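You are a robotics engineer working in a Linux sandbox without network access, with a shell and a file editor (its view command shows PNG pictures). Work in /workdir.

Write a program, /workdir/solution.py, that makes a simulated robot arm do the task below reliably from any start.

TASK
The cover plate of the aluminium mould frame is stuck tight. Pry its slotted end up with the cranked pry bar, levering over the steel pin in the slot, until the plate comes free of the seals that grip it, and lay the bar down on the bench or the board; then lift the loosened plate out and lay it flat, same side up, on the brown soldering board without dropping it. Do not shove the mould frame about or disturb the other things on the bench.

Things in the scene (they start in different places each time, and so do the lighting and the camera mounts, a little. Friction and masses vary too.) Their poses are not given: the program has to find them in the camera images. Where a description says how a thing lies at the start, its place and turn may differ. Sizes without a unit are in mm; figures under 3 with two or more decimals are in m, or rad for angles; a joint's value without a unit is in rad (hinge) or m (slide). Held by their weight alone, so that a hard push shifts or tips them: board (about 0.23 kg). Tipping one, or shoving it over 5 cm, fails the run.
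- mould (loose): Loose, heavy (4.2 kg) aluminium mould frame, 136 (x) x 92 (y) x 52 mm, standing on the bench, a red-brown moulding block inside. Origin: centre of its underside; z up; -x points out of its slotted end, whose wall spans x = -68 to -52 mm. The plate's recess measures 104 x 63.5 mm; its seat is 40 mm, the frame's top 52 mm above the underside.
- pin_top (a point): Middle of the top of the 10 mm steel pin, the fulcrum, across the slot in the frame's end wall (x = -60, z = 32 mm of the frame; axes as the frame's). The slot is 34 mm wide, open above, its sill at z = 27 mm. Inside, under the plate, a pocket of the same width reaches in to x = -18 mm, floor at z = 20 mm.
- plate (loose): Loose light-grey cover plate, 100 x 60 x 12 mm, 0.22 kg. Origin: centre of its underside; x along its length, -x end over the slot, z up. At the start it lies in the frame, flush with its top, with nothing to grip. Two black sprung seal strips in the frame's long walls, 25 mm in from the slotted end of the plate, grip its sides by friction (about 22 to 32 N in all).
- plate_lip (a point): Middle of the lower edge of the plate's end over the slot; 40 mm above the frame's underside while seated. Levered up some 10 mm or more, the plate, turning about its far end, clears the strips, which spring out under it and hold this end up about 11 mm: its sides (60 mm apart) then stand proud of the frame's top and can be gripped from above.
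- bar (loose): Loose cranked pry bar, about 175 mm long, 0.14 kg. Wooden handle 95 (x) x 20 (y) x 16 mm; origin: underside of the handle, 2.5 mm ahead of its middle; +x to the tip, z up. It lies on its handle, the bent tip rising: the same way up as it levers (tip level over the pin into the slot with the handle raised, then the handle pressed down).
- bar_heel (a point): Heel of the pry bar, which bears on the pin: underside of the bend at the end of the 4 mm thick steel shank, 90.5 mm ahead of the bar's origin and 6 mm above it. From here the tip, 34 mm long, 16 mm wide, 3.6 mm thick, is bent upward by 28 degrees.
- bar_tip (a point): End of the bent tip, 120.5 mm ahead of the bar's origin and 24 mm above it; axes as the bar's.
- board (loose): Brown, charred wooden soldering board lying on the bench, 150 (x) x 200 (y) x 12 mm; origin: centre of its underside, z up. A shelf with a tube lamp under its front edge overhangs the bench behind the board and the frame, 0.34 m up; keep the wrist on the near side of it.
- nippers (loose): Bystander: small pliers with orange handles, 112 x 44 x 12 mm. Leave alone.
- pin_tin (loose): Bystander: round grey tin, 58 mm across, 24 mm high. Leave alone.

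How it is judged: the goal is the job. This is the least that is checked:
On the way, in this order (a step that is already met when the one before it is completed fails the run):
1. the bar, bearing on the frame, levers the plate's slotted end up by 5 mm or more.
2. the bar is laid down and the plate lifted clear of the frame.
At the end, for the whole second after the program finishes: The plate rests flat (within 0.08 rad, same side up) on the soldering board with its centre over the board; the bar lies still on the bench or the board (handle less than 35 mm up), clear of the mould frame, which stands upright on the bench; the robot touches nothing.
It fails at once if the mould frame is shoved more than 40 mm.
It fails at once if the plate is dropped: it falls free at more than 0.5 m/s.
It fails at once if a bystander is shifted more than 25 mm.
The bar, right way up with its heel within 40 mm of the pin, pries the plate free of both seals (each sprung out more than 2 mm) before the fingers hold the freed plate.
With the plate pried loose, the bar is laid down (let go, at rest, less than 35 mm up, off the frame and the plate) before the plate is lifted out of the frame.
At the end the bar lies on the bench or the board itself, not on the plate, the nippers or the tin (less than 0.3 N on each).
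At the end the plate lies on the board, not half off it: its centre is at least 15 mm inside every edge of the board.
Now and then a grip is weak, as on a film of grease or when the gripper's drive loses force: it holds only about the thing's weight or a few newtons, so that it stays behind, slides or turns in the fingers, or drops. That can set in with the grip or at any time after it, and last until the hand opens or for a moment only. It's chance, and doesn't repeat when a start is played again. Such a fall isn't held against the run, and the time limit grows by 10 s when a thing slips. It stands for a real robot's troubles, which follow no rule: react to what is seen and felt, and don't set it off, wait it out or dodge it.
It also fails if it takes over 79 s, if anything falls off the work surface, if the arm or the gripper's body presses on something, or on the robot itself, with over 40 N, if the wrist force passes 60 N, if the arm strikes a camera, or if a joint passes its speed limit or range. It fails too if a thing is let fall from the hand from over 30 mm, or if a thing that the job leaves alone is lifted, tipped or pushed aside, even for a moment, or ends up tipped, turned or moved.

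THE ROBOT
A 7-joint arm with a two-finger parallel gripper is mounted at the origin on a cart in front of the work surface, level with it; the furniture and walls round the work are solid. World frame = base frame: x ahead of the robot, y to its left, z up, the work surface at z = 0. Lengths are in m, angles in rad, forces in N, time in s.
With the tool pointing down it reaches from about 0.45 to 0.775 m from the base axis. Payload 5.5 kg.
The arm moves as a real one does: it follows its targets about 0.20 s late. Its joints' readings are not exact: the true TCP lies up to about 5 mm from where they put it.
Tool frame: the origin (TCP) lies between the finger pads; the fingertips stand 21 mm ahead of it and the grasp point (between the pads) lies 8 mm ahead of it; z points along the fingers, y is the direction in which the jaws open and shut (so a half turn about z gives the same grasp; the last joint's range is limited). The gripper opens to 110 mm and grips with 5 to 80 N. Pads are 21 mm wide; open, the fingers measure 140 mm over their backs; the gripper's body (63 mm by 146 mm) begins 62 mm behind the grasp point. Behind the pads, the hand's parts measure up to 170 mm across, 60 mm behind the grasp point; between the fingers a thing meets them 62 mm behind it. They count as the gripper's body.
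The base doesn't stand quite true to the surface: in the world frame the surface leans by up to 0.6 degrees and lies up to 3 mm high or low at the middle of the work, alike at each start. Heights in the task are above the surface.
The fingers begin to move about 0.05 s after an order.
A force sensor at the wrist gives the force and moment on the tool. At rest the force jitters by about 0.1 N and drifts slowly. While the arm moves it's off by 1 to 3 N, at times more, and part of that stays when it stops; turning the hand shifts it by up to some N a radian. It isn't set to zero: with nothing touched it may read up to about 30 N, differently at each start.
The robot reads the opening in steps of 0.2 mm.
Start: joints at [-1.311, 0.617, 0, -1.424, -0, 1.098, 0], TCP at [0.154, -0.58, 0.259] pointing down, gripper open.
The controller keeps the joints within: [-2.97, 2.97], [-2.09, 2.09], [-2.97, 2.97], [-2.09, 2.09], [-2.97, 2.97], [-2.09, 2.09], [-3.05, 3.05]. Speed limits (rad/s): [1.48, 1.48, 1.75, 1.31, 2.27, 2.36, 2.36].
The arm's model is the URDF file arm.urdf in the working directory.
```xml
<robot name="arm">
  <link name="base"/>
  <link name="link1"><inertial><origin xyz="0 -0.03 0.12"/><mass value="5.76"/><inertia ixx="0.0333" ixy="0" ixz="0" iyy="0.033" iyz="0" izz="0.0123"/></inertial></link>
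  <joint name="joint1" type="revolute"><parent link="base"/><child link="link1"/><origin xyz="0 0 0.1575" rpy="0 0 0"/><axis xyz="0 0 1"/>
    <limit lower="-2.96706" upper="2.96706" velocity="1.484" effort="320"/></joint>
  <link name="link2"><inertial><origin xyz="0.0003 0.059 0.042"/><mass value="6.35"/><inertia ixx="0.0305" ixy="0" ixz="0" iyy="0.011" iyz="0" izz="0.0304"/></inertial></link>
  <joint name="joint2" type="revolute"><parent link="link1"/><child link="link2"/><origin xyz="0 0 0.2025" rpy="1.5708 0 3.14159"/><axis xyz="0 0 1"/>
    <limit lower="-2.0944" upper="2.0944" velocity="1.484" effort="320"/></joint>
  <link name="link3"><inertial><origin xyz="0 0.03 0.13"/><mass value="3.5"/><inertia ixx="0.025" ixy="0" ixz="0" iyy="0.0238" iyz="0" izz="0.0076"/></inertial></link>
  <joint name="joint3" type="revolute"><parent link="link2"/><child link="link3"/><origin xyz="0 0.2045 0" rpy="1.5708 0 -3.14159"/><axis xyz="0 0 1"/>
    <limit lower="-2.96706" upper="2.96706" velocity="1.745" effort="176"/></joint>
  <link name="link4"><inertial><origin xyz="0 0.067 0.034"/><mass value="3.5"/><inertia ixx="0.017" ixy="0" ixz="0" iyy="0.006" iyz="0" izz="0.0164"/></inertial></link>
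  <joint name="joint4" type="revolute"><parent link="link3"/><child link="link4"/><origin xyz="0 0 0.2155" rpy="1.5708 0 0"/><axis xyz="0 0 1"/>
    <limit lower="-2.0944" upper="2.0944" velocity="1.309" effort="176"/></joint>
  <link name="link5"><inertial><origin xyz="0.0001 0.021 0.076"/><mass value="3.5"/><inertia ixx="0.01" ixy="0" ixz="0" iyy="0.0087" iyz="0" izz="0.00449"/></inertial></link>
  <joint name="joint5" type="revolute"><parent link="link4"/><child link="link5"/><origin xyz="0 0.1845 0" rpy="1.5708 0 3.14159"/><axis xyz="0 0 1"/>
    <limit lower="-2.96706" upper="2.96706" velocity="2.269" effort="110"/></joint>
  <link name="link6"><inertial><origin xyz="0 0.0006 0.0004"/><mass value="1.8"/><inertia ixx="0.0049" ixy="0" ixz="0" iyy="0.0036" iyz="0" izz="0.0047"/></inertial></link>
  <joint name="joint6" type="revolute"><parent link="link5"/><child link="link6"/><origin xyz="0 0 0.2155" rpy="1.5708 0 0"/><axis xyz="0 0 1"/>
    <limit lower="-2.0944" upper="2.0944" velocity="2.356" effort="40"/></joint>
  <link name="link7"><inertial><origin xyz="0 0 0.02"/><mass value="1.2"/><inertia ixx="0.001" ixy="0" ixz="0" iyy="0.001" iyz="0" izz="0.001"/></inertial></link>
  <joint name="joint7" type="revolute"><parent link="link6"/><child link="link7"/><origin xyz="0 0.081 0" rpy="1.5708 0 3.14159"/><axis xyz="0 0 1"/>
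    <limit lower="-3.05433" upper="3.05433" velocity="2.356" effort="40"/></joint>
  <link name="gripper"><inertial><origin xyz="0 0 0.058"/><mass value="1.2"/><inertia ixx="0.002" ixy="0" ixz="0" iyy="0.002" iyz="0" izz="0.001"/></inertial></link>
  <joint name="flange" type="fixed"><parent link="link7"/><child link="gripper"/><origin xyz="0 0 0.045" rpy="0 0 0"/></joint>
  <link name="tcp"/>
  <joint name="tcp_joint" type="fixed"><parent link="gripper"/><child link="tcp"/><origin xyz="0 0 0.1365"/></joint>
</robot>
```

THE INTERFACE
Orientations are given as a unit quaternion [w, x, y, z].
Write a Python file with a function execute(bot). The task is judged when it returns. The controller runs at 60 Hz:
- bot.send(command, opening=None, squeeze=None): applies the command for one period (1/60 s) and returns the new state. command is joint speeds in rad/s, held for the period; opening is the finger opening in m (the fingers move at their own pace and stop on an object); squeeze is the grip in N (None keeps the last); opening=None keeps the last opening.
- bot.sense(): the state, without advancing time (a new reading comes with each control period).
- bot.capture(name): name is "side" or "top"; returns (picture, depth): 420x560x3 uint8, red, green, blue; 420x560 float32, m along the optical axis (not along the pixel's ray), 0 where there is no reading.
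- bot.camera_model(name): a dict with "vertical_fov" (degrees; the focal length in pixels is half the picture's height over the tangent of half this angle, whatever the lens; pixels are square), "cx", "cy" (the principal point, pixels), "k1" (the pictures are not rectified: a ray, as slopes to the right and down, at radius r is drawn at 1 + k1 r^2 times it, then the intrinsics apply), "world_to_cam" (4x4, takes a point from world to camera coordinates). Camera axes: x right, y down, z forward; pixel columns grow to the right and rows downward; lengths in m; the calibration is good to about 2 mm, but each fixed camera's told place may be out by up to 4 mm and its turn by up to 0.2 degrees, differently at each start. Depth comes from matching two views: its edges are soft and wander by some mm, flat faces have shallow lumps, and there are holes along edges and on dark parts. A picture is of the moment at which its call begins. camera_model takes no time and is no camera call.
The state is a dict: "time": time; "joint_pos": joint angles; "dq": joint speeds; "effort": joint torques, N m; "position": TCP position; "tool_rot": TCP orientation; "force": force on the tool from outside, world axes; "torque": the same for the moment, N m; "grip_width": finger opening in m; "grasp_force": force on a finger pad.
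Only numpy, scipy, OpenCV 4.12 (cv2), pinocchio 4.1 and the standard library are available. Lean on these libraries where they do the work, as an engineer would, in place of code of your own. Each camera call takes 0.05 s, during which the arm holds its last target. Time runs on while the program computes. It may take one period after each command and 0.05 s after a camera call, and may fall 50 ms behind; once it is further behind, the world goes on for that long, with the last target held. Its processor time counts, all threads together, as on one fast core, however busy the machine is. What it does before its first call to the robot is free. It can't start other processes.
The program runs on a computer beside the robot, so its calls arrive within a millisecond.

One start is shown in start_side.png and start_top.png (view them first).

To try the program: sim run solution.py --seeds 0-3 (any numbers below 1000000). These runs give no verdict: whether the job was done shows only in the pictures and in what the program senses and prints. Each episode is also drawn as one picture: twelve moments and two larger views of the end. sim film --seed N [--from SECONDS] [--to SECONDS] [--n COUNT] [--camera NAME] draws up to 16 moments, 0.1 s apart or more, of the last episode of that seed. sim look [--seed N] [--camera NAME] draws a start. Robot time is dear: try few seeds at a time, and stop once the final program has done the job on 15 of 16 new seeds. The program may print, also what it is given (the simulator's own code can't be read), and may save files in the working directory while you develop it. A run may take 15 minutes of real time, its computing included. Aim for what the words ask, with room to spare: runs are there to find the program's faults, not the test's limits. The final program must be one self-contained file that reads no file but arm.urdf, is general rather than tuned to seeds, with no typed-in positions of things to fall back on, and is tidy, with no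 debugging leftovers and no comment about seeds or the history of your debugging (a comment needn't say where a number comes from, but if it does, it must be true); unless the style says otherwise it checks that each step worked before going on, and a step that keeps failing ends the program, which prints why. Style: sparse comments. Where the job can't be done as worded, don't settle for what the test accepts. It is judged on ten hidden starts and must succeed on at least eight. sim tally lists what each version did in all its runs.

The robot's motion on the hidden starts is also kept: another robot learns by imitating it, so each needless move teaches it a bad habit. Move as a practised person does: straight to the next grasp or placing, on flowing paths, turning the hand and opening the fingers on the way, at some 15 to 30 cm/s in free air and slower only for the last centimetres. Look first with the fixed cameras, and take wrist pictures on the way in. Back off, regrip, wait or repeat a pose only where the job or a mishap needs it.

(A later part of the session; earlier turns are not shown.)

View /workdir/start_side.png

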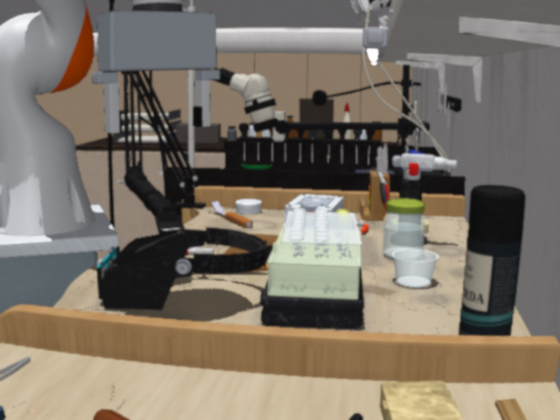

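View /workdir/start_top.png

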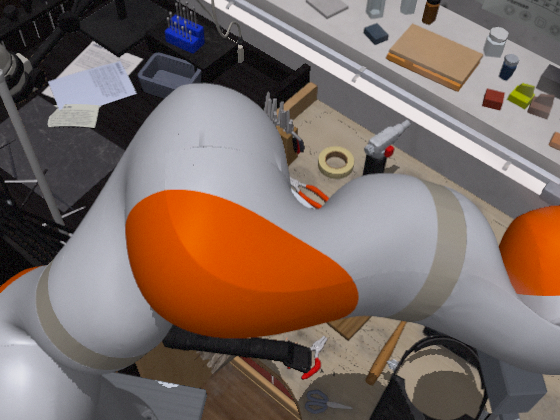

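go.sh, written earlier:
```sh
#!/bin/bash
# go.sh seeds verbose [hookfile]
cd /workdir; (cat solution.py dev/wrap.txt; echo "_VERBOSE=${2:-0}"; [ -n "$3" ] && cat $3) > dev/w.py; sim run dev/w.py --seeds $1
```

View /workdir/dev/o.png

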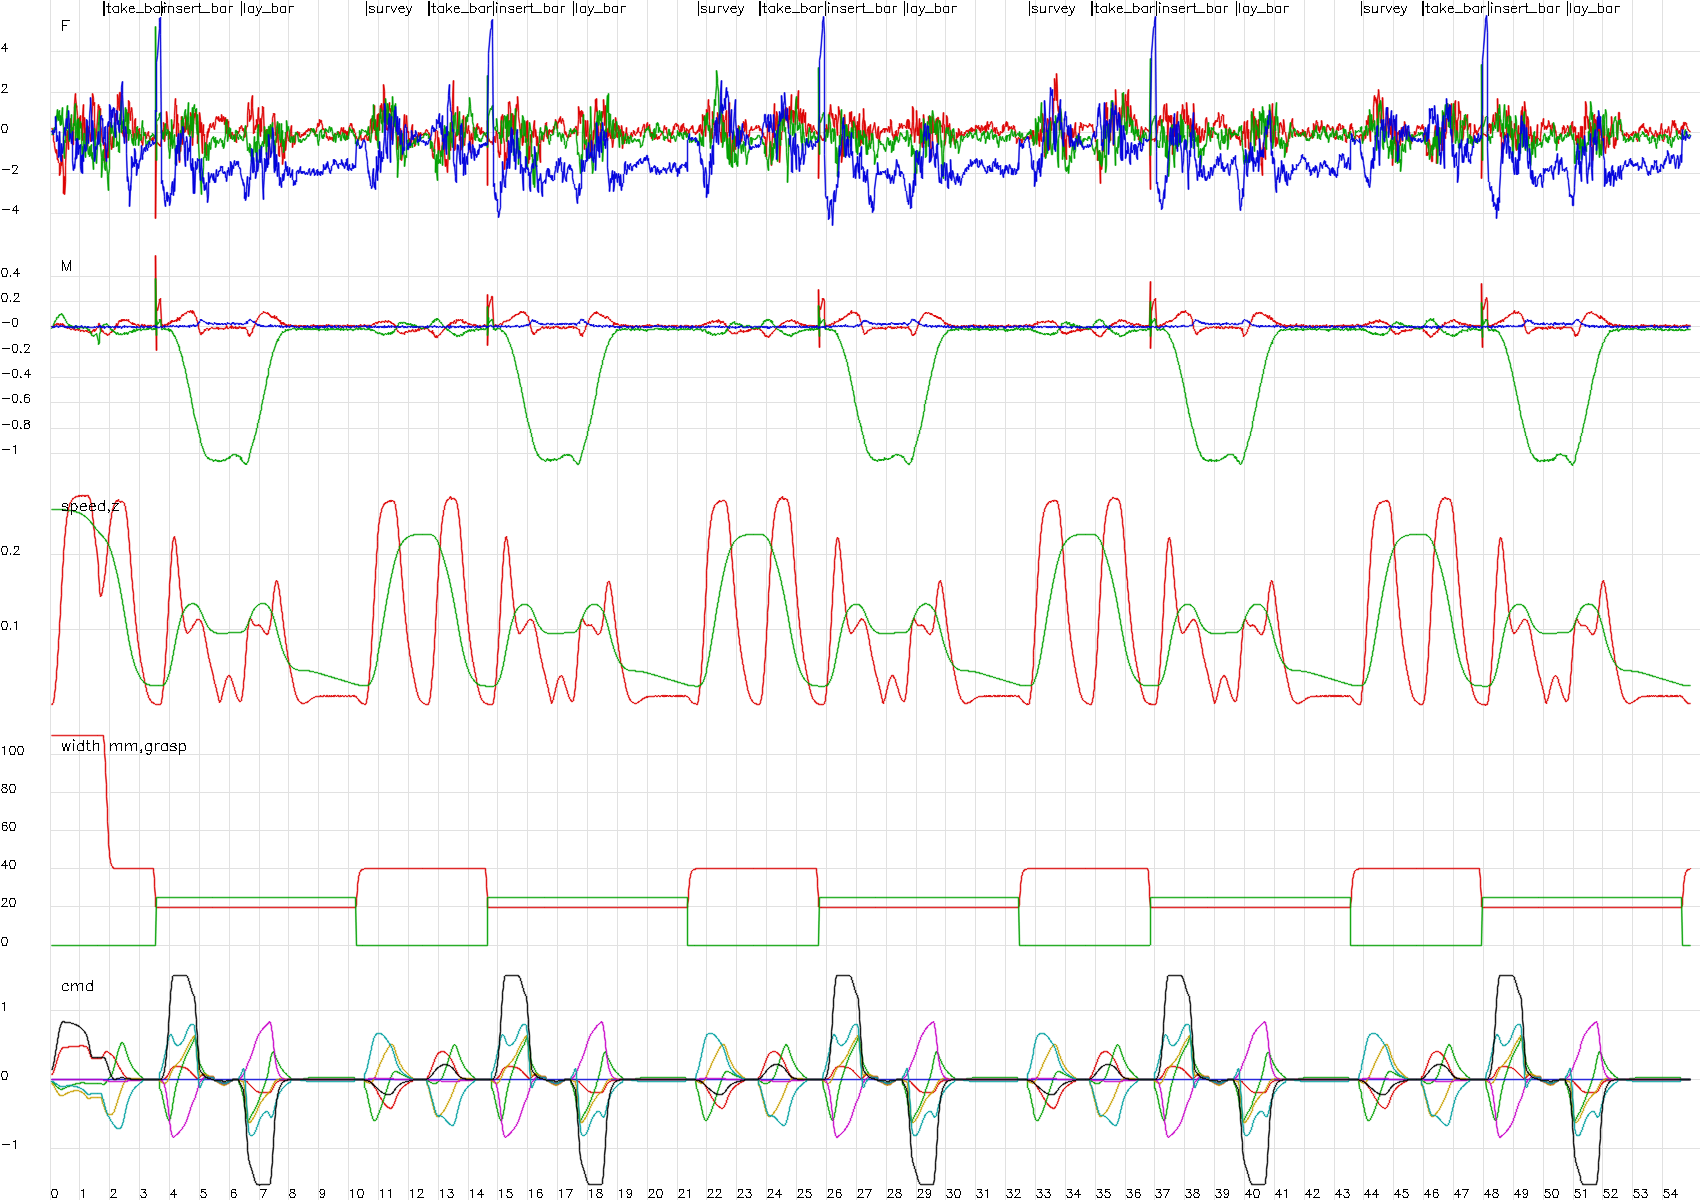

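```bash
cd /workdir; cat > dev/a12.py <<'E'
import sys;sys.path.insert(0,'/workdir')
from solution import *
import pickle
ims=[]
T=lambda s:pin.SE3(pin.Quaternion(*s['tool_rot']).matrix(),s['position'])
for f,ts in (('5',(5.3,10.4)),('3',(5.8,13.7)),('4',(5.8,14.9))):
    log,pics,ev=pickle.load(open(f'dev/r{f}.pkl','rb'))
    pics=[p for p in pics if p[0]['time']>1];cam=Camera(pics[0][1]);v=View(cam,*pics[0][2:]);b0=v.bar(v.frame())[0]
    a,l,sg=View(cam,*pics[1][2:],v.bench).hand(T(pics[1][0]));off=shift(*(a+l*sg));grip=b0.actInv(off*T(pics[1][0]));grip.translation[1]=0
    for t in ts:
        p=[p for p in pics if p[0]['time']>=t][0];w=View(cam,*p[2:],v.bench);bar=off*T(p[0])*grip.inverse();print(f,t,w.bar_is_at(bar),grip.translation)
        print('   ',[[int(w.bar_is_at(bar*shift(.026,0,.01)*g(k)*shift(-.026,0,-.01))) for k in range(-8,9,2)] for g in (lambda k:shift(k*1e-3),lambda k:shift(z=k*1e-3),lambda k:turn('y',k*DEG))])
        px=cam.project(apply(bar,HANDLE));c0=(px.mean(0)-32).astype(int);im=p[2].copy();im2=im.copy()
        for b in w.handle_blobs(30):im2[b[:,1],b[:,0]]=(255,0,255)
        im2[p[3]==0]=0
        im=np.vstack([cv2.resize(i[c0[1]:c0[1]+64,c0[0]:c0[0]+64,::-1],None,fx=5,fy=5,interpolation=0) for i in(im,im2)])
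        cv2.polylines(im,[cv2.convexHull(((px-c0+.5)*5).astype(np.int32))],True,(0,255,0));ims.append(im)
cv2.imwrite('dev/o.png',np.hstack(ims))
E
python3 dev/a12.py
```

View /workdir/dev/o.png

```text
5 5.3 False [0.02471869 0.         0.02461106]
    [[0, 0, 0, 0, 0, 0, 0, 0, 0], [0, 0, 0, 0, 0, 0, 0, 0, 0], [0, 0, 0, 0, 0, 0, 0, 0, 0]]
5 10.4 True [0.02471869 0.         0.02461106]
    [[0, 0, 0, 1, 1, 1, 1, 1, 0], [0, 1, 1, 1, 1, 1, 1, 1, 1], [0, 1, 1, 1, 1, 1, 1, 1, 0]]
3 5.8 False [0.01148636 0.         0.02546404]
    [[0, 0, 0, 0, 0, 0, 0, 0, 1], [0, 0, 0, 0, 0, 0, 0, 0, 0], [0, 0, 0, 0, 0, 0, 0, 0, 0]]
3 13.7 True [0.01148636 0.         0.02546404]
    [[0, 0, 0, 1, 1, 1, 1, 1, 0], [0, 1, 1, 1, 1, 1, 1, 1, 1], [0, 1, 1, 1, 1, 1, 1, 1, 0]]
4 5.8 False [0.01435014 0.         0.02421103]
    [[0, 0, 0, 0, 0, 0, 0, 0, 0], [0, 0, 0, 0, 0, 0, 0, 0, 0], [0, 0, 0, 0, 0, 0, 0, 0, 1]]
4 14.9 True [0.01435014 0.         0.02421103]
    [[0, 0, 0, 0, 1, 1, 1, 1, 1], [0, 0, 1, 1, 1, 1, 1, 0, 0], [1, 1, 1, 1, 1, 1, 0, 0, 0]]
```

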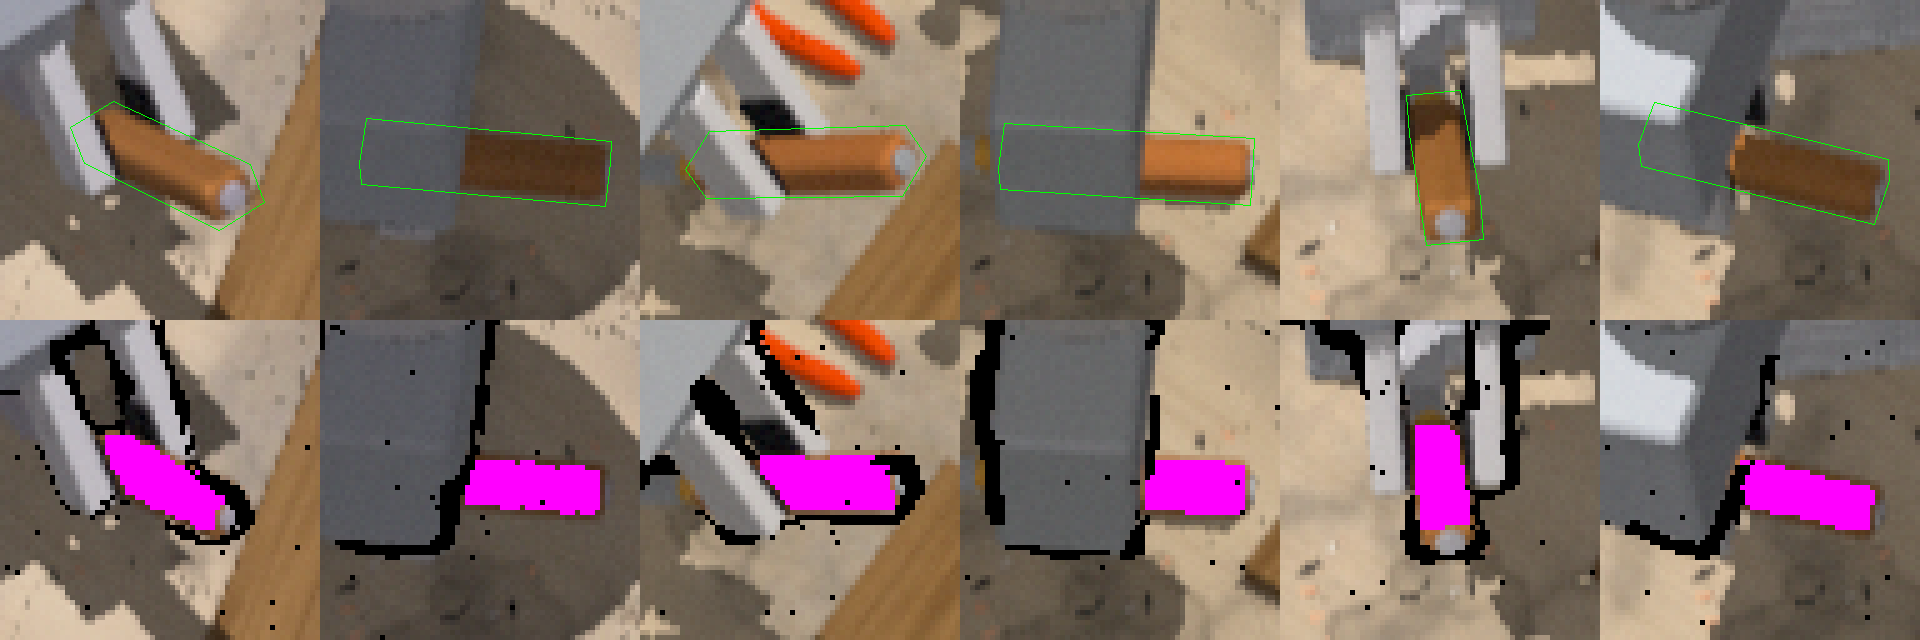

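```bash
cd /workdir; cat > dev/ed.py <<'E'
s=open('/workdir/solution.py').read()
def rep(a,b):
    global s
    assert s.count(a)==1,(s.count(a),a)
    s=s.replace(a,b)
def between(a,b,new):
    global s
    i=s.index(a);j=s.index(b,i) if b else len(s)
    s=s[:i]+new+s[j:]
def save(): open('/workdir/solution.py','w').write(s)
E
PYTHONPATH=dev python3 - <<'E'
from ed import *
rep('''        seen = cv2.blur((depth > 0).astype(np.float32), (3, 3))
        self.depth = cv2.blur(depth, (3, 3)) / np.maximum(seen, 1e-3)
''','''        nearby = cv2.blur(depth, (7, 7)) / np.maximum(cv2.blur(np.float32(depth > 0), (7, 7)), 1e-3)
        self.depth = cv2.blur(np.where(depth > 0, depth, nearby), (3, 3))
''')
between("        corners = self.camera.project(apply(bar, HANDLE))","                return True",'''        cap = self.camera.project(apply(bar, grid([-0.05], (-0.004, 0.004), (0.004, 0.012))))
        back = unit(cap.mean(0) - self.camera.project(bar.act(HANDLE.mean(0))))
        for pixels in self.handle_blobs(30):
            along, across = pixels @ back - (cap @ back).min(), (pixels - cap.mean(0)) @ [back[1], -back[0]]
            end = np.sort(along)[-8:].mean() + 1
            if np.hypot(end, across[along > end - 12].mean()) < 2.8:
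''')
rep("        bar = arm.pose * self.grip.inverse()\n        view = self.look()\n        rise = view.plate_rise","        rise = self.look().plate_rise")
save()
E
python3 dev/a12.py
```

```text
5 5.3 True [0.02472012 0.         0.02459586]
    [[1, 1, 1, 1, 1, 1, 1, 1, 0], [0, 0, 1, 1, 1, 1, 1, 0, 0], [0, 0, 1, 1, 1, 1, 0, 0, 0]]
5 10.4 True [0.02472012 0.         0.02459586]
    [[0, 0, 0, 1, 1, 1, 1, 1, 0], [1, 1, 1, 1, 1, 1, 1, 1, 1], [1, 1, 1, 1, 1, 1, 1, 1, 1]]
3 5.8 True [0.01147383 0.         0.0255179 ]
    [[0, 1, 1, 1, 1, 1, 1, 0, 0], [0, 1, 1, 1, 1, 1, 1, 0, 0], [0, 1, 1, 1, 1, 1, 1, 0, 0]]
3 13.7 True [0.01147383 0.         0.0255179 ]
    [[0, 0, 0, 1, 1, 1, 1, 1, 0], [1, 1, 1, 1, 1, 1, 1, 1, 1], [1, 1, 1, 1, 1, 1, 1, 1, 1]]
4 5.8 True [0.01434226 0.         0.02423179]
    [[1, 1, 1, 1, 1, 1, 1, 1, 1], [0, 0, 1, 1, 1, 1, 1, 0, 0], [0, 0, 0, 1, 1, 1, 1, 0, 0]]
4 14.9 True [0.01434226 0.         0.02423179]
    [[0, 0, 0, 1, 1, 1, 1, 1, 0], [1, 1, 1, 1, 1, 1, 1, 1, 1], [1, 1, 1, 1, 1, 1, 1, 1, 1]]
```

```bash
cd /workdir; dev/go.sh 3-6 0; ls dev/*.pkl
```

```text
seed 3: ran (23.1 s)
  peaks (forces smoothed over 0.04 s; joint_speed as a share of its limit): {'wrist_N': 10.16, 'joint_speed': 0.64}
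  printed:
    1.63-1.63 hand [-1.4 -3.1 -0.9] -5.7 [ 596.5  -29.  -802.1] 
    1.67-1.67 frame (530.9 -161.0 4.8|-0.7 0.2 45.5) 
    1.70-1.70 bar (392.1 -217.6 4.7|-0.3 0.7 93.6) flat 
    1.73-1.73 choose_grip (26.0 0.0 25.0|180.0 -0.0 0.0) 
    3.67-3.67 hand [ 0.7 -1.3  0.2] 0.8 [ 510.   120.8 -851.6] 
    5.48-5.48 bar_is_at True 
    7.18-7.92 touch_down True heel (-58.3 0.0 31.7|-0.0 29.0 0.0)
    10.68-10.68 plate_rise  
    13.67-13.67 hand [-0.8 -0.2 -0.5] -1.6 [ 510.4  119.8 -851.6] 
    13.67-13.67 bar_is_at True 
    15.40-16.17 touch_down True (-1.3 0.0 74.6|-180.0 0.0 -0.0)
    18.88-20.27 touch_down True plate (0.0 0.0 11.1|0.0 -0.0 -33.8)
    21.75-21.75 plate_is_at True 
    Done: the plate lies on the board and the bar on the bench.
    log 7 gaps [(1.55, 0.07), (3.58, 0.07), (5.4, 0.07), (10.6, 0.07), (13.58, 0.07), (21.67, 0.07)]
seed 4: ran (23.9 s, 0.05 s of it while the program computed)
  peaks (forces smoothed over 0.04 s; joint_speed as a share of its limit): {'wrist_N': 13.49, 'joint_speed': 0.63}
  printed:
    1.68-1.68 hand [-6.4 -2.4 -4.8] -2.2 [ 607.   -35.1 -793.9] 
    1.72-1.72 frame (514.5 -165.5 -3.3|-0.4 -0.1 18.6) 
    1.75-1.75 bar (393.9 -194.6 -3.5|-0.2 0.3 91.9) flat 
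    1.78-1.78 choose_grip (26.0 0.0 25.0|180.0 -0.0 0.0) 
    3.77-3.77 hand [ 1.3 -0.8  0.7] 2.7 [ 515.6  137.9 -845.6] 
    5.77-5.77 bar_is_at True 
    7.48-8.32 touch_down True heel (-58.3 -0.0 31.2|-0.0 29.0 -0.0)
    11.08-11.08 plate_rise  
    14.30-14.30 hand [-0.9  0.1 -0.5] 4.1 [ 515.9  137.4 -845.6] 
    14.30-14.30 bar_is_at True 
    16.30-17.12 touch_down True (-1.3 -0.0 74.3|180.0 -0.0 -0.0)
    19.82-21.07 touch_down True plate (0.0 -0.1 11.8|0.0 -0.0 -43.2)
    22.55-22.55 plate_is_at True 
    Done: the plate lies on the board and the bar on the bench.
    log 8 gaps [(1.6, 0.07), (3.68, 0.07), (5.68, 0.07), (11.0, 0.07), (14.22, 0.07), (22.47, 0.07)]
seed 5: ran (23.1 s, 0.05 s of it while the program computed)
  peaks (forces smoothed over 0.04 s; joint_speed as a share of its limit): {'wrist_N': 10.33, 'joint_speed': 0.64}
  printed:
    1.68-1.68 hand [-3.8 -2.5 -2.8] 1.2 [ 609.5  -34.5 -792. ] 
    1.72-1.72 frame (513.2 -179.3 -2.4|-0.5 0.0 46.2) 
    1.75-1.75 bar (377.3 -171.5 -3.2|-0.4 0.3 84.9) flat 
    1.78-1.78 choose_grip (20.2 0.0 27.1|180.0 -16.0 0.0) 
    3.82-3.82 hand [ 0.9 -0.1  0.5] -0.3 [ 510.6  129.8 -850. ] 
    5.67-5.67 bar_is_at True 
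    7.38-8.10 touch_down True heel (-58.3 -0.0 31.8|-0.0 29.0 0.0)
    10.87-10.87 plate_rise  
    13.82-13.82 hand [-1.   0.3 -0.5] 2.2 [ 511.1  129.9 -849.6] 
    13.82-13.82 bar_is_at True 
    15.68-16.53 touch_down True (-1.3 -0.0 74.2|180.0 0.0 -0.0)
    19.12-20.27 touch_down True plate (-0.0 -0.0 12.2|0.0 -0.0 -29.6)
    21.75-21.75 plate_is_at True 
    Done: the plate lies on the board and the bar on the bench.
    log 9 gaps [(1.6, 0.07), (3.73, 0.07), (5.58, 0.07), (10.78, 0.07), (13.73, 0.07), (21.67, 0.07)]
seed 6: ran (4.98 s)
  peaks (forces smoothed over 0.04 s; joint_speed as a share of its limit): {'wrist_N': 2.02, 'joint_speed': 0.35}
  printed:
    1.63-1.63 hand [-0.7 -1.1 -0.5] -6.7 [ 604.6  -15.8 -796.4] 
    1.67-1.67 frame (551.3 -176.6 8.4|-0.7 0.0 55.4) 
    Try 1: the bar is not in sight.
    2.77-2.77 hand [ 0.1 -0.2  0.1] -0.8 [ 606.9   -3.5 -794.8] 
    2.80-2.80 frame (551.3 -176.6 8.4|-0.7 0.0 55.4) 
    Try 2: the bar is not in sight.
    3.05-3.05 hand [-0.1 -0.  -0.1] -1.1 [ 607.    -4.1 -794.7] 
    3.08-3.08 frame (551.3 -176.6 8.4|-0.7 0.0 55.4) 
    Try 3: the bar is not in sight.
    3.30-3.30 hand [-0.  -0.1 -0. ] -0.1 [ 606.7   -4.  -794.9] 
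    3.33-3.33 frame (551.3 -176.6 8.4|-0.7 0.0 55.4) 
    Try 4: the bar is not in sight.
    3.57-3.57 hand [ 0.1 -0.   0.1] 0.0 [ 606.9   -4.1 -794.8] 
    3.60-3.60 frame (551.3 -176.6 8.4|-0.7 0.0 55.4) 
    Try 5: the bar is not in sight.
    Giving up after 5 tries.
    log 6 gaps [(1.55, 0.07), (2.68, 0.07), (2.97, 0.07), (3.22, 0.07), (3.48, 0.07)]
seed 3 drawn, picture: /workdir/pics/film_17_3.png
seed 4 drawn, picture: /workdir/pics/film_17_4.png
seed 5 drawn, picture: /workdir/pics/film_17_5.png
seed 6 drawn, picture: /workdir/pics/film_17_6.png
4 run
dev/p0.pkl
dev/r0.pkl
dev/r1.pkl
dev/r2.pkl
dev/r3.pkl
dev/r4.pkl
dev/r5.pkl
dev/r6.pkl
dev/r7.pkl
dev/r8.pkl
dev/r9.pkl
dev/s0.pkl
dev/s1.pkl
dev/s2.pkl
dev/s3.pkl
dev/t0.pkl
dev/t1.pkl
```

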